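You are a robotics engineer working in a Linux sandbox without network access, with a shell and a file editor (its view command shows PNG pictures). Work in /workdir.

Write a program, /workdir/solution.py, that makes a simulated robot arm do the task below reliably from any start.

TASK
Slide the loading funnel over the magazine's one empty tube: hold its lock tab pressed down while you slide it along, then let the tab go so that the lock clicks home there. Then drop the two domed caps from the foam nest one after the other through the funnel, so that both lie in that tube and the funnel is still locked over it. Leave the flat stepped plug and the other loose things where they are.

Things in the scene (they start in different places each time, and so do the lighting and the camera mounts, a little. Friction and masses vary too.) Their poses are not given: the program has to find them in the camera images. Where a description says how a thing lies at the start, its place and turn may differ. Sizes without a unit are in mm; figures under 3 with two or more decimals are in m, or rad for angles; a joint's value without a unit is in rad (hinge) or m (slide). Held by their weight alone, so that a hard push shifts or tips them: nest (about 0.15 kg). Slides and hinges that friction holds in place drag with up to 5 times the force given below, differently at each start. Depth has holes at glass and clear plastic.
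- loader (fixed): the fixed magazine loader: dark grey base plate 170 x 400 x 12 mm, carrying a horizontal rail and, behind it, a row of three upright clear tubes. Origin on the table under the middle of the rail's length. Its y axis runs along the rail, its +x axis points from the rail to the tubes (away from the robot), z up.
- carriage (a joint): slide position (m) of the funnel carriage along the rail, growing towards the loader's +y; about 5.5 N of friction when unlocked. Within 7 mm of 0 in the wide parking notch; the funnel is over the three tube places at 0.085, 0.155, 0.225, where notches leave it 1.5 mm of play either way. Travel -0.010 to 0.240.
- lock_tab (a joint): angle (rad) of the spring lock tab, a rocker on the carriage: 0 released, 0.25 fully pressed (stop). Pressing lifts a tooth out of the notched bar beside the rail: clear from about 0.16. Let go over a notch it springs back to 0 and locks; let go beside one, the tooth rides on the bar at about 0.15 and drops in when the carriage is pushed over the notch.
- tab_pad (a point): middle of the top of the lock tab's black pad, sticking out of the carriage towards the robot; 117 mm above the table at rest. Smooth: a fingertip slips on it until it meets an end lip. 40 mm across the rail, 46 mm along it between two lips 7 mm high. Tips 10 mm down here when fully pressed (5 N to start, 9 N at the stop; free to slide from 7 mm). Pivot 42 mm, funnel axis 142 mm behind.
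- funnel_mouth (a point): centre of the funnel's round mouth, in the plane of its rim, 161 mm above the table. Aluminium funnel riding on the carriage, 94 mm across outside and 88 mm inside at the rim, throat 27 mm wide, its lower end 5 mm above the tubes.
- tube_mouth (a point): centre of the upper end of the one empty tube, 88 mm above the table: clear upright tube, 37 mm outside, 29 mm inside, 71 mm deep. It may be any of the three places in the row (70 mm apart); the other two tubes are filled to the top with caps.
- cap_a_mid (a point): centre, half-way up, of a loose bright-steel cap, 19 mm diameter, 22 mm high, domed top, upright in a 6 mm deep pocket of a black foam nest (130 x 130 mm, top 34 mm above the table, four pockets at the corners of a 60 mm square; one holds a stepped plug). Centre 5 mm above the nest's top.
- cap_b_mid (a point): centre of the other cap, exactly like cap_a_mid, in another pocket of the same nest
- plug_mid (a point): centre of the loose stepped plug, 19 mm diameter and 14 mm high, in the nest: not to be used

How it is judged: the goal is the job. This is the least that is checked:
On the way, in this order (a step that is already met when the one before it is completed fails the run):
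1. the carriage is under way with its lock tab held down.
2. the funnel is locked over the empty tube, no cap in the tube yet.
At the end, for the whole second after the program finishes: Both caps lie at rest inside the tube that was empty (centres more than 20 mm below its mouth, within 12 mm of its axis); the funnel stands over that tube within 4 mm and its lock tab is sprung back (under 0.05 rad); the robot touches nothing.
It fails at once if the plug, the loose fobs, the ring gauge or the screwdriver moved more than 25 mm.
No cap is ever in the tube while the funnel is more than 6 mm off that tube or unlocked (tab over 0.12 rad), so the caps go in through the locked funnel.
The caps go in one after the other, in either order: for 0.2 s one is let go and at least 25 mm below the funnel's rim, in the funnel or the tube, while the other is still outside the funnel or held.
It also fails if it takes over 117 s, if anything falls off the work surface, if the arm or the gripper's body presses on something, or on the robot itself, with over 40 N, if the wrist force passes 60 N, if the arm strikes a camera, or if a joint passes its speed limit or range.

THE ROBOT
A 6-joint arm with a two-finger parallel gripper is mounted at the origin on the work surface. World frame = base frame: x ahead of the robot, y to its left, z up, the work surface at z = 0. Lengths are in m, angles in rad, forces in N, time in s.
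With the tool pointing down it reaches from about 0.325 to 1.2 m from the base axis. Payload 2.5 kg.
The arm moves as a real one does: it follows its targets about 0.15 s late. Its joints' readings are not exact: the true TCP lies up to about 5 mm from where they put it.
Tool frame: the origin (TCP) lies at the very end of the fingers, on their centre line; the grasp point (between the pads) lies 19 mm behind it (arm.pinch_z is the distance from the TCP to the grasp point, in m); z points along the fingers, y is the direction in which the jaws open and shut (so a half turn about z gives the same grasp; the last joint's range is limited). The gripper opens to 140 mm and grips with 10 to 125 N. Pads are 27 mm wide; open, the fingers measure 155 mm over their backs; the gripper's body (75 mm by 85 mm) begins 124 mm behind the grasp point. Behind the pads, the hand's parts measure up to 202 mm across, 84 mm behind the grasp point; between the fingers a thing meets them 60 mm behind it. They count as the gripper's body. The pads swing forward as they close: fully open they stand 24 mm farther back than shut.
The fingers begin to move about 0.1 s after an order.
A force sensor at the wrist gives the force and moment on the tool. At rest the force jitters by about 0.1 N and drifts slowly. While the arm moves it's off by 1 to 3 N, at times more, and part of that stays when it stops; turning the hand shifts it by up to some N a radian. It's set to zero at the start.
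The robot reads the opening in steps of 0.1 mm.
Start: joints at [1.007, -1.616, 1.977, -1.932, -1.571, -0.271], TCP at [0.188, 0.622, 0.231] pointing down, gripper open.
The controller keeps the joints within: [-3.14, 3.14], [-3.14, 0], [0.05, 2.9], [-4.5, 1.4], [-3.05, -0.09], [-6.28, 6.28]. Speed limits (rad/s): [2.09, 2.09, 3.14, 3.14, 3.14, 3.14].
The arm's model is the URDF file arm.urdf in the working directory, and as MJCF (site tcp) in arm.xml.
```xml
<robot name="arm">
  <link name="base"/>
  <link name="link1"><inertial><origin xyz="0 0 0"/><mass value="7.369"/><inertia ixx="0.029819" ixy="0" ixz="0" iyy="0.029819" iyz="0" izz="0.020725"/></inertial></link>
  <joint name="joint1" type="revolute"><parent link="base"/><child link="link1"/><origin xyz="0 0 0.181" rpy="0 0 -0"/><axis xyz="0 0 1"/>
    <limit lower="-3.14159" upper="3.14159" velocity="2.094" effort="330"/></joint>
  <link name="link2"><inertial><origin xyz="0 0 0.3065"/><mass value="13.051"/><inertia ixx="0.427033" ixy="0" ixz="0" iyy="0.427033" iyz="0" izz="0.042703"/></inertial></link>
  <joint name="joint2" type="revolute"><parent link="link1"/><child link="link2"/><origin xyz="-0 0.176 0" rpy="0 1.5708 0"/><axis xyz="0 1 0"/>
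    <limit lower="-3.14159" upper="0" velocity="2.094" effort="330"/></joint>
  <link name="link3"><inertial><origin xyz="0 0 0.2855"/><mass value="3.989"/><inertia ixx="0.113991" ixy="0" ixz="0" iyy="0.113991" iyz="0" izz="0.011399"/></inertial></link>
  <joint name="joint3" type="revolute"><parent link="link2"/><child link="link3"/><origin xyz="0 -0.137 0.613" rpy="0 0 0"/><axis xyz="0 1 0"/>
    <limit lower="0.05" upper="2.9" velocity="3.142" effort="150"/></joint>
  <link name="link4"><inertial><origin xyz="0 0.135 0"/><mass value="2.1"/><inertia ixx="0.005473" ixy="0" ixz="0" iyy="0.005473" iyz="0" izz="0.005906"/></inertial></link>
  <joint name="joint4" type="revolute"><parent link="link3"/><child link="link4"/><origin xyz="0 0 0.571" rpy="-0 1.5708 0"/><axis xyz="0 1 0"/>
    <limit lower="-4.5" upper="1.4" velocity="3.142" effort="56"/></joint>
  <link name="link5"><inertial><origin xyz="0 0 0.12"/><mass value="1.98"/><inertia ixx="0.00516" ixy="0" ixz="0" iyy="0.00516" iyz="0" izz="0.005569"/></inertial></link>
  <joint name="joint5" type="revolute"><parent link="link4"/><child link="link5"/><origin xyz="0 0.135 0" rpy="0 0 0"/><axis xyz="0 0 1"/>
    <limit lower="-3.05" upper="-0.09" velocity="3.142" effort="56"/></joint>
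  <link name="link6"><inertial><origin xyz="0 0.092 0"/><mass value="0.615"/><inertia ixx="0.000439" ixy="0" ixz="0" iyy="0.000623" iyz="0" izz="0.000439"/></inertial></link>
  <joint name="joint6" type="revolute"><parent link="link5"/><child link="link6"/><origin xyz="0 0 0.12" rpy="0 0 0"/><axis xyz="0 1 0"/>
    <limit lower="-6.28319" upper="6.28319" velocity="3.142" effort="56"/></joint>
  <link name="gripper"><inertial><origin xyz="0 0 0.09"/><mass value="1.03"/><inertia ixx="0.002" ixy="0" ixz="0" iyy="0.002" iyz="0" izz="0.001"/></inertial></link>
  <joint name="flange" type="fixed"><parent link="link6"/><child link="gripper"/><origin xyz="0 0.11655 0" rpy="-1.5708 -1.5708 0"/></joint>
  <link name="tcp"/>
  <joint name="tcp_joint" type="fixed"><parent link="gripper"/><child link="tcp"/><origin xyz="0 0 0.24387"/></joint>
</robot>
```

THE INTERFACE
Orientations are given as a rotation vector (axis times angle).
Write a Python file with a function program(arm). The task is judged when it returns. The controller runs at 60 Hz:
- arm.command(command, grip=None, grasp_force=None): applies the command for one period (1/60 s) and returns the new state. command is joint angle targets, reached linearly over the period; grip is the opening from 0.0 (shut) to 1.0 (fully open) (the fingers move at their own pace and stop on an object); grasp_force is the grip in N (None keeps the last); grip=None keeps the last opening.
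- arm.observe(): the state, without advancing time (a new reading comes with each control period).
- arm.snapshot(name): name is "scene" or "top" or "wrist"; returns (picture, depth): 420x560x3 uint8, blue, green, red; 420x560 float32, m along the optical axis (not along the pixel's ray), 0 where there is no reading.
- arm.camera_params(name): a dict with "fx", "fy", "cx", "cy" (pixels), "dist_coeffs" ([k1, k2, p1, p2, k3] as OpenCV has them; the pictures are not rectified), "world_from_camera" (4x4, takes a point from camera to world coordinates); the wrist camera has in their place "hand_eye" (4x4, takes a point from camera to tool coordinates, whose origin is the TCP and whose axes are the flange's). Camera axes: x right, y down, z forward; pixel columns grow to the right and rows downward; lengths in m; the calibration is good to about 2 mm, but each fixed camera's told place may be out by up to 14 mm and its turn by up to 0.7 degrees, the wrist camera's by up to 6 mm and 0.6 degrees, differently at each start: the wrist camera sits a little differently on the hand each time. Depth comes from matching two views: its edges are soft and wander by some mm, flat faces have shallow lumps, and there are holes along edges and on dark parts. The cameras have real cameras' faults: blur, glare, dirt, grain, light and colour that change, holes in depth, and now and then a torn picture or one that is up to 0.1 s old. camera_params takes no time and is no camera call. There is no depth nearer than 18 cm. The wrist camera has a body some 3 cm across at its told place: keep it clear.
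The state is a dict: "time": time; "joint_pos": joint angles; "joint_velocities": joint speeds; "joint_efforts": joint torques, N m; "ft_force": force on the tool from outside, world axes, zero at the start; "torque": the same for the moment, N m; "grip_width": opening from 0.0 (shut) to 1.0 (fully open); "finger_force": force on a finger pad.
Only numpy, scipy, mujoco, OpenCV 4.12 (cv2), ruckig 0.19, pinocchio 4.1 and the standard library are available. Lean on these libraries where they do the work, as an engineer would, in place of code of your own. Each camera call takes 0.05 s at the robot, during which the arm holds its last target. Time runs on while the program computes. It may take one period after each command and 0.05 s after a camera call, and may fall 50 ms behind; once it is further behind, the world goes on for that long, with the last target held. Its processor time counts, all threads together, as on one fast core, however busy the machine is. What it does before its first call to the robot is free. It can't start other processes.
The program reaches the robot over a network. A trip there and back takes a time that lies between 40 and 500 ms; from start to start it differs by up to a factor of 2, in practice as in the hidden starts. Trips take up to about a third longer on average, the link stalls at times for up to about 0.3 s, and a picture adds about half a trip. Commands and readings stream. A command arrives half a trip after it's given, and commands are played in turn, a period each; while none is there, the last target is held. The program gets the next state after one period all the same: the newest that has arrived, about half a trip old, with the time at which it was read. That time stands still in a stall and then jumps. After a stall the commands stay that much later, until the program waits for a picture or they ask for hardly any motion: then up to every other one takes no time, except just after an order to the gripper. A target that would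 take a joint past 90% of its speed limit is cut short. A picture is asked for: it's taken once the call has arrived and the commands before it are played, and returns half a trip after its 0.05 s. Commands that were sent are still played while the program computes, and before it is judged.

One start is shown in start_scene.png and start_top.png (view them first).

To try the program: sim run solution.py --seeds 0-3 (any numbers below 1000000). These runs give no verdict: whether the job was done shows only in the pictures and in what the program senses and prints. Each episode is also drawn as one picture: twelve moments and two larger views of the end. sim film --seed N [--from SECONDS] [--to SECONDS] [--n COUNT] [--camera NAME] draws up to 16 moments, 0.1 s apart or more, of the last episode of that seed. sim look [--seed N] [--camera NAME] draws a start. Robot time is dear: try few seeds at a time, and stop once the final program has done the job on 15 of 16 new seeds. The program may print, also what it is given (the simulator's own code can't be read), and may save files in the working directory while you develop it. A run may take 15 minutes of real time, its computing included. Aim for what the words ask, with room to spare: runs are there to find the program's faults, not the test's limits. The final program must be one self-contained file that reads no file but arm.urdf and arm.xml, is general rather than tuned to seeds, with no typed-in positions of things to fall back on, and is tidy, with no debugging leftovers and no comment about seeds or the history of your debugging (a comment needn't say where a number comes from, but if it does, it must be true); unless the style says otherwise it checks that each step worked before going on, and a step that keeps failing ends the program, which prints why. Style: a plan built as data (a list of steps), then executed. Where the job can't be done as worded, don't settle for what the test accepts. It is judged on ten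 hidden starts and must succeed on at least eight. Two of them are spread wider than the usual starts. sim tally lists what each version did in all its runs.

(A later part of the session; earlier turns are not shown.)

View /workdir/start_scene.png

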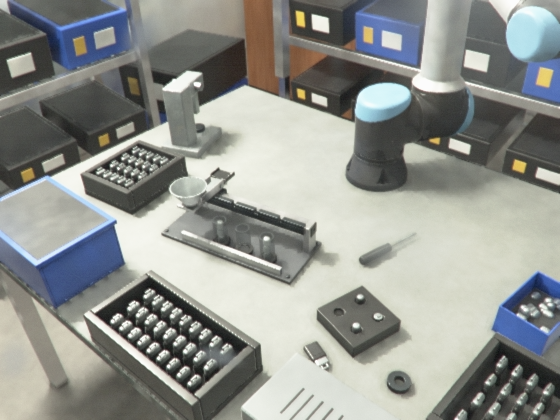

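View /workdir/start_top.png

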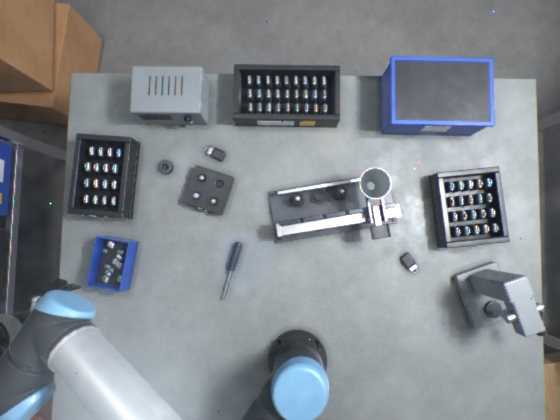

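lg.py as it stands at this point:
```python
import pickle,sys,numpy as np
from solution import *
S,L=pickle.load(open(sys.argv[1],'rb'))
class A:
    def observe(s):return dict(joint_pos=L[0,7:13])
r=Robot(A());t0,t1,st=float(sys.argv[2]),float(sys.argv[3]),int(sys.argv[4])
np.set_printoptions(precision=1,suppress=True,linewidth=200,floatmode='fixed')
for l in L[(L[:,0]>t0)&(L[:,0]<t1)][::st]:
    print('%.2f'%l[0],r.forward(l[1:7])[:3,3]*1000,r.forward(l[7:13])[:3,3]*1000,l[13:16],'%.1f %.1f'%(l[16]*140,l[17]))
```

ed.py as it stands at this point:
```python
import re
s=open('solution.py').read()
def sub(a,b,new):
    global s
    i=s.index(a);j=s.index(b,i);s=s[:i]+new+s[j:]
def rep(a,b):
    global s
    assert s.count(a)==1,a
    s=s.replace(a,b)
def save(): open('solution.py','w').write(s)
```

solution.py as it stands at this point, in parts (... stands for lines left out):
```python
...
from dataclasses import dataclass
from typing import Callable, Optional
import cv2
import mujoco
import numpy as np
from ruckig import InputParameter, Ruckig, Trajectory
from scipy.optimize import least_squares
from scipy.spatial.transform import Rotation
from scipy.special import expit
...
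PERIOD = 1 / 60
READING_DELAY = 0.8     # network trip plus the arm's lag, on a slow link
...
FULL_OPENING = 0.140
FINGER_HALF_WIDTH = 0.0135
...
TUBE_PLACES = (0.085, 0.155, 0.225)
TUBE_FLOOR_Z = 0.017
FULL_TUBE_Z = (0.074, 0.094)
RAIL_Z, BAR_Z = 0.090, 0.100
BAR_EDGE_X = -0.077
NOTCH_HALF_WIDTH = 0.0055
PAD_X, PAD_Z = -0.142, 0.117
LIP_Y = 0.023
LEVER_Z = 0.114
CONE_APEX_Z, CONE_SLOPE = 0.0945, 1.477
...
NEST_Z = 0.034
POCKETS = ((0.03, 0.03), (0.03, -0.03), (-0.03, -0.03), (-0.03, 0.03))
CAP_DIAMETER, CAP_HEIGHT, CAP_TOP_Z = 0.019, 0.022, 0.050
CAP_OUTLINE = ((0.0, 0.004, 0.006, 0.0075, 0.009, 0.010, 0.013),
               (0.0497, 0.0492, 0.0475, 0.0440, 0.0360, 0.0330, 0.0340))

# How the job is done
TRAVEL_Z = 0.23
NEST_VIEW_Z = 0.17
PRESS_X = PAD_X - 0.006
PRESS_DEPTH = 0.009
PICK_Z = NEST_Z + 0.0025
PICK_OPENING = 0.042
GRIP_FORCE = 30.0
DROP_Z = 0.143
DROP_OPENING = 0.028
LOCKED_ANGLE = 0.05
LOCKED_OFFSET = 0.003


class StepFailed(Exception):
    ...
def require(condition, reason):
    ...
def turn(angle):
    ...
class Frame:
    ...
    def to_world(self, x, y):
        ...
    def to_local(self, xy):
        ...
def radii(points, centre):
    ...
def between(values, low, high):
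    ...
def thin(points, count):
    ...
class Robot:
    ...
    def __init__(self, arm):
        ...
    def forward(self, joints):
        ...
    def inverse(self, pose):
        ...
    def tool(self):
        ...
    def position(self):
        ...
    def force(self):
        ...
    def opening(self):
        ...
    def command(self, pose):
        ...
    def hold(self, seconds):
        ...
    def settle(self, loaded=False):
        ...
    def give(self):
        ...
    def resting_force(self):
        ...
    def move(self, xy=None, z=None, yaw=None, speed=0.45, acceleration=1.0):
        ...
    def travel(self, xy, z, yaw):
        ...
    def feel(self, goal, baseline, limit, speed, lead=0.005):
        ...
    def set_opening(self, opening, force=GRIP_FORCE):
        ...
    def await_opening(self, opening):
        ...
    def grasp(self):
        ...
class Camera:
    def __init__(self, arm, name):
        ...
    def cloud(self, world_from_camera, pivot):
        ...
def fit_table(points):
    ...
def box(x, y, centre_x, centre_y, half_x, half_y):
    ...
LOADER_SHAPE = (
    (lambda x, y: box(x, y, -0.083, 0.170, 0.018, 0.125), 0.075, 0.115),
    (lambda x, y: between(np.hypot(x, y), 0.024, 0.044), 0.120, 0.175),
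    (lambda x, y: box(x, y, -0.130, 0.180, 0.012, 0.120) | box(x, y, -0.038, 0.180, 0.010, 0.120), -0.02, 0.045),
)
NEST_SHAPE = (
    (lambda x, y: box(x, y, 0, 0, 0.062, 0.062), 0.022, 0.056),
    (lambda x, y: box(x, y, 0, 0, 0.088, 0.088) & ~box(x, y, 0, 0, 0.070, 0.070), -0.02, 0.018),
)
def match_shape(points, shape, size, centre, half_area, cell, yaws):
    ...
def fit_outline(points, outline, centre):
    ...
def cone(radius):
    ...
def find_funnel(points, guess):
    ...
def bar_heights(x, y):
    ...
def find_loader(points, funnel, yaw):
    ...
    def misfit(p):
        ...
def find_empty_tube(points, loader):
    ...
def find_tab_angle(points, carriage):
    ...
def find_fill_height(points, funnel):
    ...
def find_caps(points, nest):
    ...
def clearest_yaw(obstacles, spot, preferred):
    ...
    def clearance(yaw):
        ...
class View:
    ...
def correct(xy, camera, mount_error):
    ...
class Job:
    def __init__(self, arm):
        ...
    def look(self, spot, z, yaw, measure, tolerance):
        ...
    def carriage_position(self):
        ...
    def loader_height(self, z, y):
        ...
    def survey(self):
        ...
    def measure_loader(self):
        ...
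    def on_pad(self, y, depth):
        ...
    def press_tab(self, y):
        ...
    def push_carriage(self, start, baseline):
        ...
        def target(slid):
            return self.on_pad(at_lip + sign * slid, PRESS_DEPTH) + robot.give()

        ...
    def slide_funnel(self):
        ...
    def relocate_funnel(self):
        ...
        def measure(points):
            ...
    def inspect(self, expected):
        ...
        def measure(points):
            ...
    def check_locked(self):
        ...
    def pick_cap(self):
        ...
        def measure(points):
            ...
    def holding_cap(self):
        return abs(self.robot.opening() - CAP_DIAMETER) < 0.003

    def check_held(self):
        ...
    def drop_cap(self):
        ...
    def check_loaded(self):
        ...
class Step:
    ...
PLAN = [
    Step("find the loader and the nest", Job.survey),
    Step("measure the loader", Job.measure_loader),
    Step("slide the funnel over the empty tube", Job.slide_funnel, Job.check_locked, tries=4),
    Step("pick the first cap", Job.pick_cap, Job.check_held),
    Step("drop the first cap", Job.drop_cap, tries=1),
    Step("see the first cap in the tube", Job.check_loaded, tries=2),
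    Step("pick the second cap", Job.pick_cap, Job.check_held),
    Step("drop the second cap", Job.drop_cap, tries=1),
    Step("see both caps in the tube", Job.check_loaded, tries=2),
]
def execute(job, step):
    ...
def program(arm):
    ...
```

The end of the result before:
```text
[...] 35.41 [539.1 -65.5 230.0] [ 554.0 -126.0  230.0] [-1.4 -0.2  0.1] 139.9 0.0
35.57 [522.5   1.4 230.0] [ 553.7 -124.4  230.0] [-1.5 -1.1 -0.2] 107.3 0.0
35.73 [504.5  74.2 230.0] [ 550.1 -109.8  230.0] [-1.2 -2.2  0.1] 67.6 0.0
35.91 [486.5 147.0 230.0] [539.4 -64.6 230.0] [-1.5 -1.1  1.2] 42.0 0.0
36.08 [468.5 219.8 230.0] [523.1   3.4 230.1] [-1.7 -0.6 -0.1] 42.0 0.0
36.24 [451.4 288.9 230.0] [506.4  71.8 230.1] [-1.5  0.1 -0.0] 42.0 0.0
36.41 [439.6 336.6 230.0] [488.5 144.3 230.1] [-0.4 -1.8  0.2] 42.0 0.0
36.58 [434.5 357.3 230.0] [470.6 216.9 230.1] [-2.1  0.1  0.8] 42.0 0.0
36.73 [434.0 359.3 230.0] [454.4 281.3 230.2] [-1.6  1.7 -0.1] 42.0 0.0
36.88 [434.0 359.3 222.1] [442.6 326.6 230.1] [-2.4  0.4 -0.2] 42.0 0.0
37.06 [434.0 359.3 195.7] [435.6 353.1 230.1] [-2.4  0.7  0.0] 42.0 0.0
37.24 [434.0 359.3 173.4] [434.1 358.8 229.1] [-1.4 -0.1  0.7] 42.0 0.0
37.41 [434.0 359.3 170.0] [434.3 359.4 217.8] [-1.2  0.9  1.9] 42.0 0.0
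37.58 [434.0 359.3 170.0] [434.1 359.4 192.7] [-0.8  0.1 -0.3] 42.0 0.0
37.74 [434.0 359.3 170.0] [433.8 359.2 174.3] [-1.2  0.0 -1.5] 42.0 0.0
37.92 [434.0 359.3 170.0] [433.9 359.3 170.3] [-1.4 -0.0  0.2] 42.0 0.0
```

```bash
cd /workdir; python lg.py d/r_382997.pkl 39.5 45 6; sim film --seed 1 --from 41 --to 45 --n 9 --camera wrist
```

```text
39.52 [445.0 369.5 170.0] [434.0 359.3 170.0] [-1.4 -0.2  0.2] 42.0 0.0
39.62 [460.2 383.4 170.0] [434.0 359.3 170.0] [-1.2 -0.1  0.2] 42.0 0.0
39.70 [478.1 399.9 170.0] [434.0 359.4 170.0] [-1.4  0.1  0.2] 42.0 0.0
39.82 [494.5 414.9 170.0] [435.2 360.6 170.0] [-2.4 -0.4  0.2] 42.0 0.0
39.85 [505.0 424.6 170.0] [436.4 361.6 169.9] [-2.6 -0.8 -0.0] 42.0 0.0
40.02 [508.8 428.1 170.0] [451.5 375.5 170.2] [-2.3 -1.3 -1.1] 42.0 0.0
40.12 [509.1 428.4 170.0] [466.9 389.3 170.3] [-0.2  1.7  0.1] 42.0 0.0
40.20 [509.1 428.4 168.4] [473.0 395.1 170.1] [-2.7 -0.2 -0.3] 42.0 0.0
40.33 [509.1 428.4 160.0] [487.8 408.7 170.2] [-0.8  0.5  0.1] 42.0 0.0
40.41 [509.1 428.4 141.9] [497.8 417.8 170.2] [0.0 0.5 0.7] 42.0 0.0
40.50 [509.1 428.4 117.9] [504.9 424.3 170.1] [-0.5  0.6 -0.0] 42.0 0.0
40.62 [509.1 428.4  93.2] [508.2 427.5 169.9] [-1.0  0.0  0.1] 42.0 0.0
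40.72 [509.1 428.4  72.2] [509.0 428.2 168.1] [-1.2 -0.1  0.8] 42.0 0.0
40.80 [509.1 428.4  60.2] [509.4 428.5 162.4] [-1.2  0.2  1.7] 42.0 0.0
40.90 [509.1 428.4  56.7] [509.5 428.6 147.9] [-1.6  0.8  1.7] 42.0 0.0
40.97 [509.1 428.4  56.6] [509.6 428.7 134.3] [-0.7  0.2  1.7] 42.0 0.0
41.12 [509.1 428.4  56.6] [509.4 428.6  99.0] [-0.5  0.2  0.3] 42.0 0.0
41.23 [509.1 428.4  56.6] [509.1 428.4  76.6] [-1.1 -0.7 -1.3] 42.0 0.0
41.32 [509.1 428.4  56.6] [508.9 428.2  64.6] [-1.4  0.1 -1.0] 42.0 0.0
41.41 [509.1 428.4  56.6] [508.8 428.2  58.9] [-1.7 -0.2 -0.2] 42.0 0.0
41.52 [509.1 428.4  56.6] [508.9 428.3  57.0] [-1.3 -0.3  0.4] 42.0 0.0
41.62 [509.1 428.4  56.6] [509.1 428.4  56.7] [-1.5 -0.0  0.1] 42.0 0.0
41.73 [509.1 428.4  56.6] [509.0 428.4  56.6] [-1.4  0.0  0.4] 42.0 0.0
41.81 [509.1 428.4  56.6] [509.1 428.4  56.6] [-1.6  0.1  0.4] 42.0 0.0
41.90 [509.1 428.4  54.1] [509.1 428.4  56.6] [-1.6 -0.1  0.3] 42.0 0.0
42.01 [509.1 428.4  51.6] [509.0 428.4  56.5] [-1.5 -0.1  0.3] 42.0 0.0
42.10 [509.1 428.4  49.1] [509.1 428.4  56.6] [-1.5 -0.1  0.3] 42.0 0.0
42.23 [509.1 428.4  48.5] [509.1 428.4  56.4] [-1.6 -0.2  0.7] 42.0 0.0
42.31 [509.1 428.4  47.4] [509.2 428.4  55.3] [-0.9 -0.3  0.8] 42.0 0.0
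42.40 [509.1 428.4  45.8] [509.1 428.4  53.4] [-1.6 -0.3  0.5] 42.0 0.0
42.52 [509.1 428.4  43.4] [509.1 428.4  50.6] [-1.1  0.2  0.2] 42.0 0.0
42.61 [509.1 428.4  41.4] [509.0 428.3  49.2] [-1.6 -0.2  0.2] 42.0 0.0
42.71 [509.1 428.4  40.4] [509.1 428.4  48.3] [-1.5 -0.0  0.3] 42.0 0.0
42.80 [509.1 428.4  39.4] [509.1 428.4  47.2] [-1.3 -0.4  0.1] 42.0 0.0
42.91 [509.1 428.4  39.1] [509.1 428.4  45.3] [-1.5 -0.2  0.1] 42.0 0.0
42.99 [509.1 428.4  39.1] [509.1 428.4  43.5] [-1.6 -0.4 -0.0] 42.0 0.0
43.12 [509.1 428.4  39.1] [509.1 428.4  41.3] [-1.9 -0.1  0.1] 42.0 0.0
43.18 [509.1 428.4  39.1] [509.1 428.4  40.6] [-1.4  0.0  0.3] 42.0 0.0
43.33 [509.1 428.4  39.1] [509.1 428.4  39.3] [-1.5 -0.2 -0.1] 36.1 0.0
43.39 [509.1 428.4  39.1] [509.1 428.4  39.2] [-1.3 -0.2  0.2] 19.7 0.0
43.51 [509.1 428.4  39.1] [509.2 428.4  39.3] [-2.5 -0.6  4.2] 15.8 30.0
43.61 [509.1 428.4  39.1] [509.2 428.4  39.2] [-2.6 -0.8  4.2] 15.8 30.0
43.72 [509.1 428.4  39.1] [509.2 428.4  39.3] [-2.4 -0.8  4.2] 15.8 30.0
43.83 [509.1 428.4  39.1] [509.3 428.4  39.3] [-2.5 -0.9  4.2] 15.8 30.0
43.92 [509.1 428.4  39.1] [509.3 428.4  39.3] [-2.4 -0.9  4.4] 15.8 30.0
44.02 [509.1 428.4  39.1] [509.3 428.5  39.3] [-2.5 -0.8  4.2] 15.8 30.0
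44.10 [509.1 428.4  39.1] [509.3 428.5  39.3] [-2.6 -0.9  4.1] 15.8 30.0
44.18 [509.1 428.4  39.1] [509.3 428.4  39.3] [-2.7 -0.7  4.2] 15.8 30.0
44.31 [509.1 428.4  39.1] [509.1 428.4  39.1] [-1.4 -0.0  0.1] 40.8 0.0
44.42 [509.1 428.4  39.6] [509.0 428.4  39.0] [-1.5  0.0  0.1] 42.0 0.0
44.49 [509.1 428.4  45.2] [509.1 428.4  39.1] [-1.3 -0.1 -0.0] 42.0 0.0
44.61 [509.1 428.4  60.2] [509.1 428.4  39.1] [-1.3 -0.2  0.0] 42.0 0.0
44.73 [509.1 428.4  85.2] [509.1 428.4  39.1] [-1.3 -0.1  0.1] 42.0 0.0
44.82 [509.1 428.4 118.4] [509.0 428.3  39.3] [-1.3 -0.4 -0.3] 42.0 0.0
44.91 [509.1 428.4 154.3] [508.9 428.3  41.1] [-1.2 -0.3 -0.8] 42.0 0.0
picture: /workdir/pics/part_0_1.png
```

View /workdir/pics/part_0_1.png

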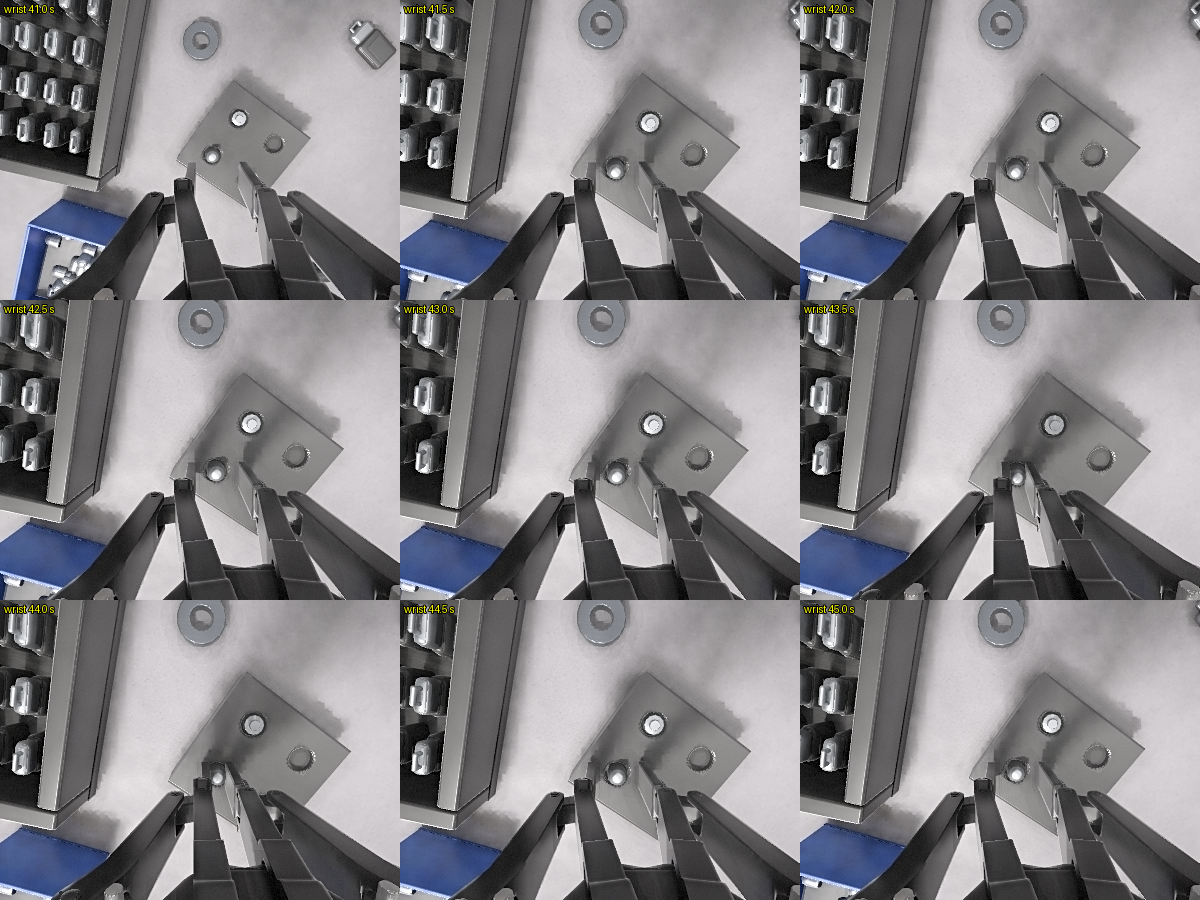

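```bash
cd /workdir; cat > e2.py <<'E'
from ed import *
rep('GRIP_FORCE = 30.0','GRIP_FORCE = 16.0')
rep('PRESS_DEPTH = 0.009\n','PRESS_DEPTH = 0.0095\n')
rep('''        return abs(self.robot.opening() - CAP_DIAMETER) < 0.003
''','''        """The pads flex under a grip at their very tips, so the opening reads less than the cap's width."""
        return CAP_DIAMETER - 0.006 < self.robot.opening() < CAP_DIAMETER + 0.003
''')
rep('''            return self.on_pad(at_lip + sign * slid, PRESS_DEPTH) + robot.give()
''','''            give = robot.give()
            along = (give[:2] @ turn(self.loader.yaw))[1]
            return self.on_pad(at_lip + sign * slid + along, PRESS_DEPTH + -give[2])
'''.replace('+ -','- '))
save()
E
python e2.py; cat solution.py rec.py > dev.py; sim run dev.py --seeds 1-2
```

```text
seed 1: ran (68.96 s, 0.78 s of it while the program computed)
  peaks (forces smoothed over 0.04 s; joint_speed as a share of its limit): {'wrist_N': 15.39, 'joint_speed': 0.64}
  printed:
      0.0 s  find the loader and the nest: loader at [ 0.632 -0.174], turned 0.21 (match 0.96); nest at [0.515 0.395] (match 0.98)
     11.1 s  measure the loader: carriage at -3.3 mm, empty tube at 85 mm; camera mount off by [ 2.  -4.1  0.4] mm, mm, mrad
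     31.5 s  slide the funnel over the empty tube: pushed with 12 N; funnel 0.1 mm off the tube, tab at -0.003 rad, seen down to 18 mm
     42.7 s  pick the first cap: cap at [0.5092 0.428 ]; held at 16.8 mm
     47.6 s  drop the first cap: let go
     49.0 s  see the first cap in the tube: funnel -0.1 mm off the tube, tab at -0.002 rad, filled to 38 mm
     60.1 s  pick the second cap: cap at [0.4834 0.3737]; held at 16.8 mm
     64.9 s  drop the second cap: let go
     66.3 s  see both caps in the tube: funnel -0.1 mm off the tube, tab at 0.000 rad, filled to 59 mm
    Done: both caps are in the tube and the funnel is locked over it.
    d/r_382997.pkl
seed 2: ran (68.68 s, 0.83 s of it while the program computed)
  peaks (forces smoothed over 0.04 s; joint_speed as a share of its limit): {'wrist_N': 14.07, 'joint_speed': 0.65}
  printed:
      0.0 s  find the loader and the nest: loader at [ 0.572 -0.294], turned -0.16 (match 0.93); nest at [0.61 0.4 ] (match 0.97)
     10.7 s  measure the loader: carriage at -0.7 mm, empty tube at 225 mm; camera mount off by [3.6 1.7 7.6] mm, mm, mrad
     33.1 s  slide the funnel over the empty tube: pushed with 11 N; funnel 0.0 mm off the tube, tab at 0.003 rad, seen down to 18 mm
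     43.7 s  pick the first cap: cap at [0.579  0.3679]; held at 16.8 mm
     48.4 s  drop the first cap: let go
     49.8 s  see the first cap in the tube: funnel -0.0 mm off the tube, tab at 0.001 rad, filled to 35 mm
     60.2 s  pick the second cap: cap at [0.5765 0.4282]; held at 16.8 mm
     65.0 s  drop the second cap: let go
     66.3 s  see both caps in the tube: funnel 0.1 mm off the tube, tab at -0.001 rad, filled to 53 mm
    Done: both caps are in the tube and the funnel is locked over it.
    d/r_401439.pkl
seed 1 drawn, picture: /workdir/pics/film_6_1.png
seed 2 drawn, picture: /workdir/pics/film_6_2.png
2 run
```

View /workdir/pics/film_6_2.png

```bash
cd /workdir; python lg.py d/r_401439.pkl 15 31 14;python lg.py d/r_401439.pkl 40.5 48.5 9; sim film --seed 2 --from 46.6 --to 48.1 --n 12 --camera wrist
```

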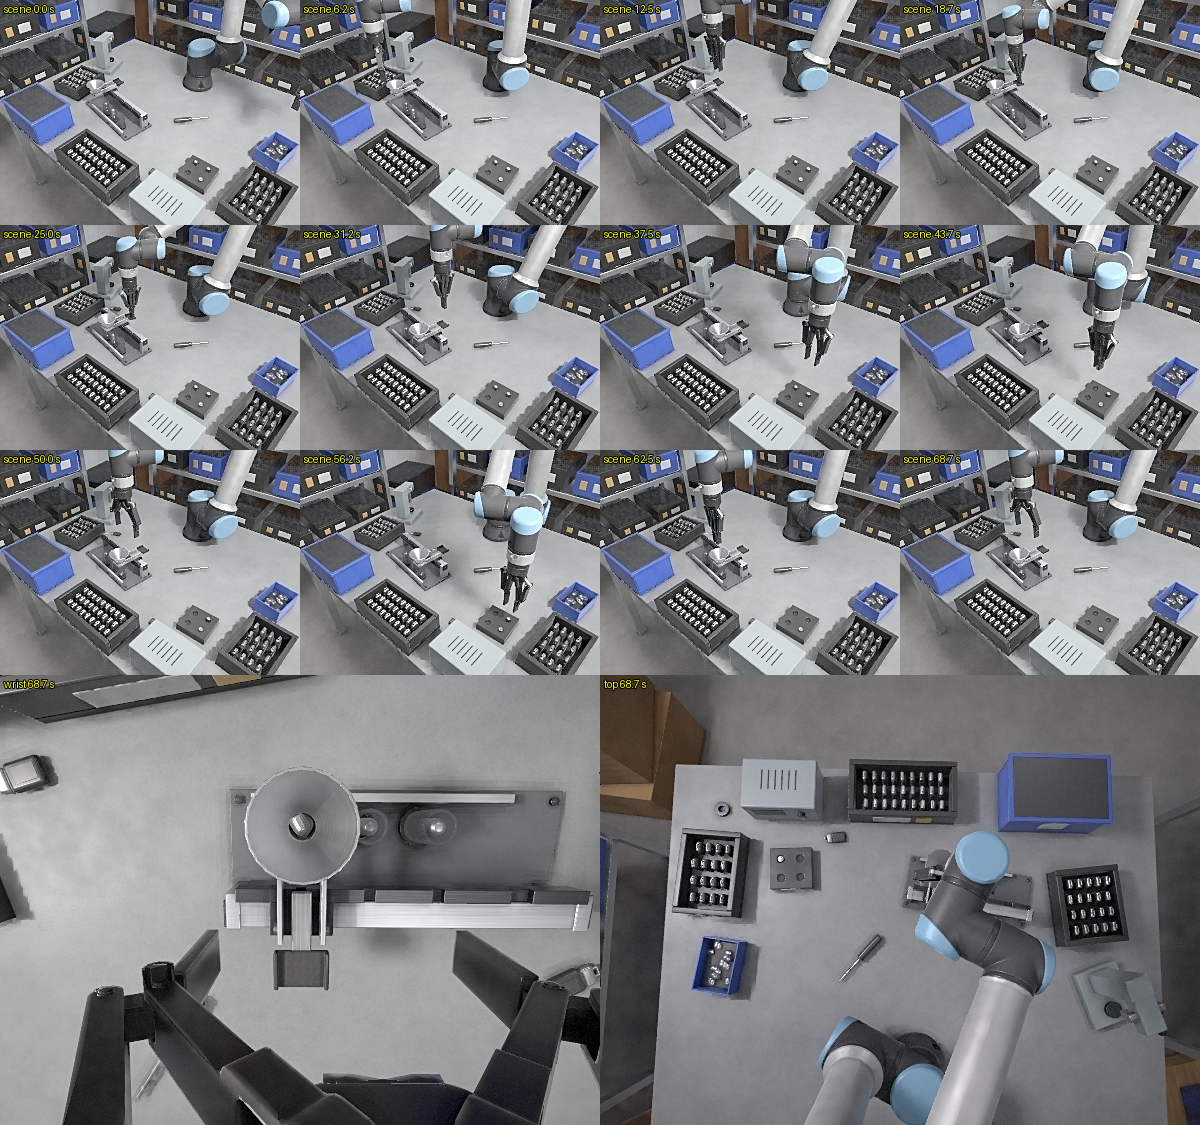

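```text
15.02 [ 419.9 -261.0  131.3] [ 419.9 -261.0  132.1] [ 0.0  0.1 -0.1] 0.0 0.0
15.26 [ 419.9 -261.0  129.4] [ 419.9 -261.0  132.1] [-0.0  0.2  0.1] 0.0 0.0
15.49 [ 419.9 -261.0  127.6] [ 419.9 -261.0  130.9] [0.0 0.1 0.5] 0.0 0.0
15.72 [ 419.9 -261.0  125.7] [ 419.9 -261.0  129.0] [0.1 0.0 0.2] 0.0 0.0
15.96 [ 419.9 -261.0  123.8] [ 419.9 -261.0  127.3] [0.2 0.3 0.3] 0.0 0.0
16.18 [ 419.9 -261.0  122.0] [ 419.9 -261.0  125.5] [-0.1 -0.0  0.1] 0.0 0.0
16.43 [ 419.9 -261.0  120.1] [ 419.9 -261.0  123.6] [0.2 0.1 0.1] 0.0 0.0
16.67 [ 419.9 -261.0  118.2] [ 419.9 -261.0  121.6] [ 0.1  0.0 -0.3] 0.0 0.0
16.79 [ 419.9 -261.0  116.4] [ 419.9 -261.0  120.6] [ 0.1 -0.2 -0.0] 0.0 0.0
17.12 [ 419.9 -261.0  113.5] [ 420.0 -261.1  118.5] [-2.0  1.6  4.9] -0.0 2.7
17.32 [ 419.9 -261.0  110.0] [ 420.0 -261.2  117.4] [-2.6  1.9  5.7] -0.0 2.9
17.58 [ 419.9 -261.0  110.0] [ 420.0 -261.2  114.8] [-3.1  1.9  6.8] -0.0 3.5
17.83 [ 419.9 -261.0  110.0] [ 420.0 -261.2  110.8] [-2.2  2.2  7.6] -0.0 4.1
18.07 [ 419.9 -261.0  110.0] [ 420.1 -261.2  110.4] [-2.4  2.2  7.8] -0.0 4.1
18.28 [ 419.9 -261.0  110.0] [ 420.1 -261.2  110.4] [-2.4  2.3  7.9] -0.0 4.1
18.53 [ 420.6 -256.9  110.0] [ 420.1 -261.2  110.4] [-2.4  2.2  7.8] -0.0 4.1
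18.76 [ 421.4 -252.3  110.0] [ 420.2 -260.9  110.5] [-3.7 -1.8  7.8] -0.0 4.1
18.97 [ 422.0 -248.7  110.0] [ 420.9 -257.8  110.7] [-2.2 -2.9  7.7] -0.0 4.0
19.23 [ 422.0 -248.7  110.0] [ 421.8 -252.9  110.8] [-2.1 -3.1  8.0] -0.0 4.1
19.46 [ 422.0 -248.7  110.0] [ 422.2 -251.0  111.0] [-3.5 -8.4  7.1] -0.0 6.9
19.68 [ 422.0 -248.7  110.0] [ 422.4 -250.1  111.0] [-3.8 -8.6  7.3] -0.0 6.9
19.93 [ 422.0 -248.7  110.0] [ 422.4 -250.0  111.0] [-3.8 -8.7  7.2] -0.0 6.9
20.16 [ 422.5 -245.9  109.9] [ 422.4 -250.0  111.0] [-3.8 -8.5  7.3] -0.0 6.9
20.40 [ 422.9 -244.0  109.7] [ 422.5 -249.1  110.9] [-3.7 -8.6  7.4] -0.0 7.0
20.63 [ 423.3 -241.7  109.6] [ 423.0 -246.6  110.8] [-4.0 -8.2  7.7] -0.0 7.3
20.87 [ 423.6 -239.7  109.5] [ 423.3 -244.9  110.7] [-4.1 -9.1  7.8] -0.0 7.5
21.09 [ 424.0 -237.6  109.4] [ 423.7 -242.8  110.6] [-4.2 -8.3  7.9] -0.0 7.8
21.33 [ 424.3 -235.7  109.2] [ 424.0 -240.7  110.5] [-4.4 -8.3  8.4] -0.0 8.0
21.57 [ 424.7 -233.4  109.1] [ 424.4 -238.6  110.3] [-4.3 -8.6  8.1] -0.0 8.1
21.79 [ 424.8 -232.7  109.1] [ 424.7 -236.5  110.2] [-4.4 -8.6  8.4] -0.0 8.2
22.00 [ 424.8 -232.7  109.1] [ 425.1 -234.7  110.1] [-4.1 -8.7  8.4] -0.0 8.3
22.27 [ 424.8 -232.7  109.1] [ 425.1 -234.0  110.1] [-4.2 -8.6  8.4] -0.0 8.3
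22.48 [ 424.8 -232.7  109.1] [ 425.2 -234.0  110.1] [-4.2 -8.7  8.3] -0.0 8.3
22.73 [ 424.9 -232.4  109.1] [ 425.1 -234.0  110.1] [-4.4 -8.5  8.6] -0.0 8.3
22.97 [ 425.5 -228.6  109.1] [ 425.1 -234.0  110.0] [-4.3 -8.7  8.4] -0.0 8.3
23.20 [ 427.1 -219.4  109.1] [ 425.3 -233.1  110.1] [-4.3 -8.7  8.5] -0.0 8.3
23.43 [ 429.4 -206.1  109.1] [ 426.2 -228.1  110.1] [-4.6 -8.9  8.5] -0.0 8.4
23.66 [ 431.8 -192.3  109.1] [ 427.9 -218.2  110.0] [-4.9 -8.8  8.2] -0.0 8.4
23.88 [ 434.2 -178.5  109.1] [ 430.1 -205.2  110.0] [-5.1 -8.6  8.4] -0.0 8.4
24.12 [ 436.5 -164.7  109.1] [ 432.5 -191.0  109.9] [-5.1 -8.3  8.6] -0.0 8.5
24.36 [ 438.9 -150.9  109.1] [ 434.9 -177.1  109.9] [-6.3 -8.5  8.2] -0.0 8.5
24.58 [ 441.3 -137.1  109.1] [ 437.0 -164.5  109.9] [-6.1 -8.9  8.2] -0.0 8.5
24.81 [ 443.7 -123.3  109.1] [ 439.2 -151.4  109.8] [-6.5 -8.1  8.1] -0.0 8.6
25.03 [ 446.1 -109.5  109.1] [ 441.5 -138.0  109.7] [-6.9 -8.0  8.0] -0.0 8.6
25.30 [448.5 -95.7 109.1] [ 444.2 -122.3  109.7] [-6.9 -7.4  7.7] -0.0 8.5
25.51 [450.8 -81.9 109.1] [ 445.7 -113.8  109.7] [-7.6 -8.6  8.7] -0.0 8.6
25.77 [453.2 -68.1 109.1] [448.2 -99.0 109.6] [-7.1 -8.4  8.4] -0.0 8.6
25.99 [455.6 -54.3 109.1] [450.4 -85.7 109.6] [-7.4 -8.5  7.8] -0.0 8.7
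26.23 [457.8 -41.8 109.1] [452.9 -71.3 109.5] [-8.2 -8.4  8.1] -0.0 8.7
26.47 [459.1 -34.2 109.1] [455.2 -57.5 109.5] [-8.0 -8.2  8.3] -0.0 8.7
26.70 [459.5 -31.9 109.1] [457.4 -44.7 109.4] [-8.4 -7.7  7.9] -0.0 8.7
26.93 [459.5 -31.9 109.1] [458.8 -36.2 109.4] [-8.5 -7.8  8.0] -0.0 8.7
27.16 [459.5 -31.9 109.1] [459.3 -33.0 109.4] [-8.1 -7.8  8.2] -0.0 8.7
27.38 [459.5 -31.9 109.1] [459.4 -32.6 109.4] [-8.4 -8.1  8.1] -0.0 8.7
27.62 [459.5 -31.9 109.1] [459.4 -32.6 109.4] [-8.3 -8.1  8.1] -0.0 8.7
27.87 [459.7 -30.7 109.3] [459.4 -32.6 109.4] [-8.2 -7.9  8.3] -0.0 8.7
28.10 [460.0 -28.5 109.8] [459.4 -32.5 109.4] [-8.4 -8.1  8.4] -0.0 8.6
28.33 [460.1 -28.5 109.8] [459.7 -30.7 109.7] [-8.3 -8.1  7.8] -0.0 8.0
28.56 [460.1 -28.5 109.8] [459.9 -29.3 110.0] [-7.9 -7.9  7.6] -0.0 7.9
28.80 [460.1 -28.5 109.8] [459.9 -29.2 110.0] [-7.9 -8.1  7.5] -0.0 7.9
29.02 [460.1 -28.5 109.8] [459.9 -29.2 110.0] [-8.0 -8.0  7.5] -0.0 7.9
29.23 [459.9 -29.7 111.0] [460.0 -29.2 110.0] [-8.0 -7.9  7.7] -0.0 7.9
29.48 [459.9 -29.7 117.1] [459.9 -29.4 110.2] [-7.4 -6.4  7.5] -0.0 7.2
29.73 [459.9 -29.7 126.4] [459.8 -29.7 111.5] [-5.6  0.2  7.3] -0.0 4.6
29.96 [459.9 -29.7 131.1] [460.0 -29.8 118.5] [-2.4 -0.7  4.7] -0.0 2.7
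30.20 [459.9 -29.7 149.0] [459.9 -29.7 127.7] [-0.1  0.1  0.1] -0.0 0.0
30.43 [459.9 -29.7 201.8] [459.8 -29.7 132.5] [-0.1 -0.1 -1.0] -0.0 0.0
30.63 [459.9 -29.7 229.4] [459.7 -29.6 153.4] [-0.8 -0.3 -1.2] -0.0 0.0
30.90 [460.2 -29.9 230.0] [460.5 -30.0 207.8] [ 0.0 -0.6  2.5] -0.0 0.0
40.52 [579.0 367.9  55.5] [579.0 367.9  56.3] [-0.4 -0.5  0.0] 42.0 0.0
40.67 [579.0 367.9  51.8] [579.0 367.9  56.3] [-0.5 -0.5  0.2] 42.0 0.0
40.80 [579.0 367.9  48.3] [579.0 367.9  56.3] [-0.5 -0.3  0.2] 42.0 0.0
40.96 [579.0 367.9  46.6] [579.1 367.9  54.3] [-0.3 -0.3 -0.1] 42.0 0.0
41.12 [579.0 367.9  43.2] [579.1 367.9  50.8] [-0.6 -0.4 -0.1] 42.0 0.0
41.27 [579.0 367.9  40.5] [579.0 367.9  48.3] [-0.5 -0.5  0.3] 42.0 0.0
41.41 [579.0 367.9  38.8] [579.0 367.9  45.9] [-1.0 -0.3  0.1] 42.0 0.0
41.56 [579.0 367.9  38.8] [579.0 367.9  42.8] [-0.5 -0.9 -0.0] 42.0 0.0
41.70 [579.0 367.9  38.8] [579.0 367.9  40.3] [-0.5 -0.3  0.0] 42.0 0.0
41.87 [579.0 367.9  38.8] [579.0 367.9  39.0] [-0.9 -0.4 -0.2] 19.7 0.0
42.01 [579.0 367.9  38.8] [579.2 367.9  39.0] [-1.8 -0.9  3.3] 16.8 18.0
42.15 [579.0 367.9  38.8] [579.2 368.0  39.0] [-1.7 -0.8  3.2] 16.8 18.0
42.29 [579.0 367.9  39.1] [579.2 367.9  39.0] [-1.9 -0.8  3.3] 16.8 18.0
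42.45 [579.0 367.9  45.8] [579.1 367.9  39.0] [-1.8 -0.7  3.5] 16.8 18.0
42.61 [579.0 367.9  53.3] [579.1 367.9  39.0] [-1.6 -0.9  3.0] 16.8 17.9
42.73 [579.0 367.9  54.1] [578.9 367.8  40.1] [-1.1 -0.1 -0.9] 16.8 17.7
42.91 [579.0 367.9  63.9] [579.0 367.9  47.9] [-0.3 -0.4  0.3] 16.8 17.7
43.05 [579.0 367.9  95.1] [579.1 368.0  52.8] [-0.4 -0.3  0.0] 16.8 17.7
43.22 [579.0 367.9 143.8] [578.9 367.9  56.3] [-0.4 -0.1 -1.1] 16.8 17.7
43.37 [579.0 367.9 191.7] [578.6 367.8  70.2] [-0.4  0.4 -2.3] 16.8 17.7
43.52 [579.0 367.9 221.3] [579.0 367.9 104.9] [-1.1  0.3 -0.3] 16.8 17.7
43.67 [579.0 367.9 229.8] [579.5 368.1 152.7] [-0.6 -0.1  0.1] 16.8 17.7
43.80 [579.1 367.3 230.0] [579.8 368.2 192.3] [0.3 0.9 0.9] 16.8 17.7
43.80 [579.7 355.5 230.0] [579.8 368.2 192.3] [0.3 0.9 0.9] 16.8 17.7
44.11 [581.6 321.8 230.0] [579.3 368.0 228.8] [-0.3 -0.2  0.2] 16.8 17.7
44.27 [584.8 266.2 230.0] [579.1 367.7 229.8] [-0.7  0.2 -0.3] 16.8 17.7
44.42 [588.6 199.4 230.0] [579.4 361.6 230.0] [-1.2  1.5 -0.1] 16.8 17.7
44.57 [592.4 132.0 230.0] [580.8 338.0 229.9] [-0.9  1.3 -0.4] 16.8 17.7
44.71 [596.2  64.7 230.0] [583.6 296.0 230.1] [-0.4  1.4 -0.0] 16.8 17.7
44.87 [599.7   2.4 230.0] [587.6 231.3 230.1] [-1.0  0.9  0.1] 16.8 17.7
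45.02 [602.2 -40.3 230.0] [591.6 164.8 230.1] [-2.0 -0.7 -1.5] 16.8 17.7
45.17 [603.3 -60.6 230.0] [595.4  97.6 230.1] [-0.9  0.6  0.2] 16.8 17.7
45.31 [603.5 -63.6 230.0] [598.8  36.0 230.0] [-1.0 -0.4 -1.0] 16.8 17.7
45.43 [603.5 -63.6 228.0] [601.2  -9.4 230.0] [-1.3 -1.4 -0.0] 16.8 17.7
45.62 [603.5 -63.6 215.2] [603.0 -50.4 230.0] [-1.0 -2.6 -0.3] 16.8 17.7
45.77 [603.5 -63.6 191.0] [603.4 -61.5 230.0] [-0.7 -0.8 -0.4] 16.8 17.7
45.90 [603.5 -63.6 165.3] [603.5 -63.3 228.6] [-1.0 -0.6  0.5] 16.8 17.7
46.07 [603.5 -63.6 149.4] [603.7 -63.6 217.5] [-1.1 -0.2  0.9] 16.8 17.7
46.22 [603.5 -63.6 145.6] [603.8 -63.7 195.8] [-0.2 -0.4 -0.1] 16.8 17.7
46.34 [603.5 -63.6 145.6] [603.6 -63.6 174.7] [-0.7 -0.5 -1.7] 16.8 17.7
46.52 [603.5 -63.6 145.6] [603.3 -63.5 153.2] [-1.2 -0.6 -1.2] 16.8 17.7
46.66 [603.5 -63.6 145.6] [603.2 -63.5 146.7] [-0.7 -0.1 -1.0] 16.8 17.7
46.82 [603.5 -63.6 145.6] [603.4 -63.5 145.7] [-0.8 -0.2 -0.4] 16.8 17.7
46.96 [603.5 -63.6 145.6] [603.5 -63.5 145.6] [-0.8 -0.3 -0.2] 16.8 17.7
47.12 [603.5 -63.6 145.6] [603.4 -63.5 145.5] [-0.7 -0.2 -0.3] 16.8 17.7
47.26 [603.5 -63.6 145.6] [603.4 -63.6 145.6] [-0.8 -0.2 -0.2] 17.7 8.6
47.39 [603.5 -63.6 145.6] [603.5 -63.6 145.6] [-0.7 -0.2 -0.0] 27.9 0.0
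47.55 [603.5 -63.6 145.6] [603.5 -63.6 145.6] [-0.7 -0.3  0.0] 28.0 0.0
47.69 [603.5 -63.6 146.6] [603.5 -63.6 145.6] [-0.6 -0.1 -0.1] 28.0 0.0
47.85 [603.5 -63.6 160.6] [603.5 -63.6 145.6] [-0.6 -0.2  0.0] 28.0 0.0
48.01 [603.5 -63.6 190.9] [603.4 -63.6 145.7] [-0.7 -0.4 -0.3] 28.0 0.0
48.13 [603.5 -63.6 219.3] [603.3 -63.5 148.7] [-0.6 -0.8 -1.2] 28.0 0.0
48.31 [603.5 -63.6 229.6] [603.3 -63.5 169.7] [-0.8  0.1 -0.5] 28.0 0.0
48.46 [603.4 -63.6 230.0] [603.6 -63.6 195.3] [-0.4  0.1 -0.2] 28.0 0.0
picture: /workdir/pics/part_1_2.png
```

View /workdir/pics/part_1_2.png

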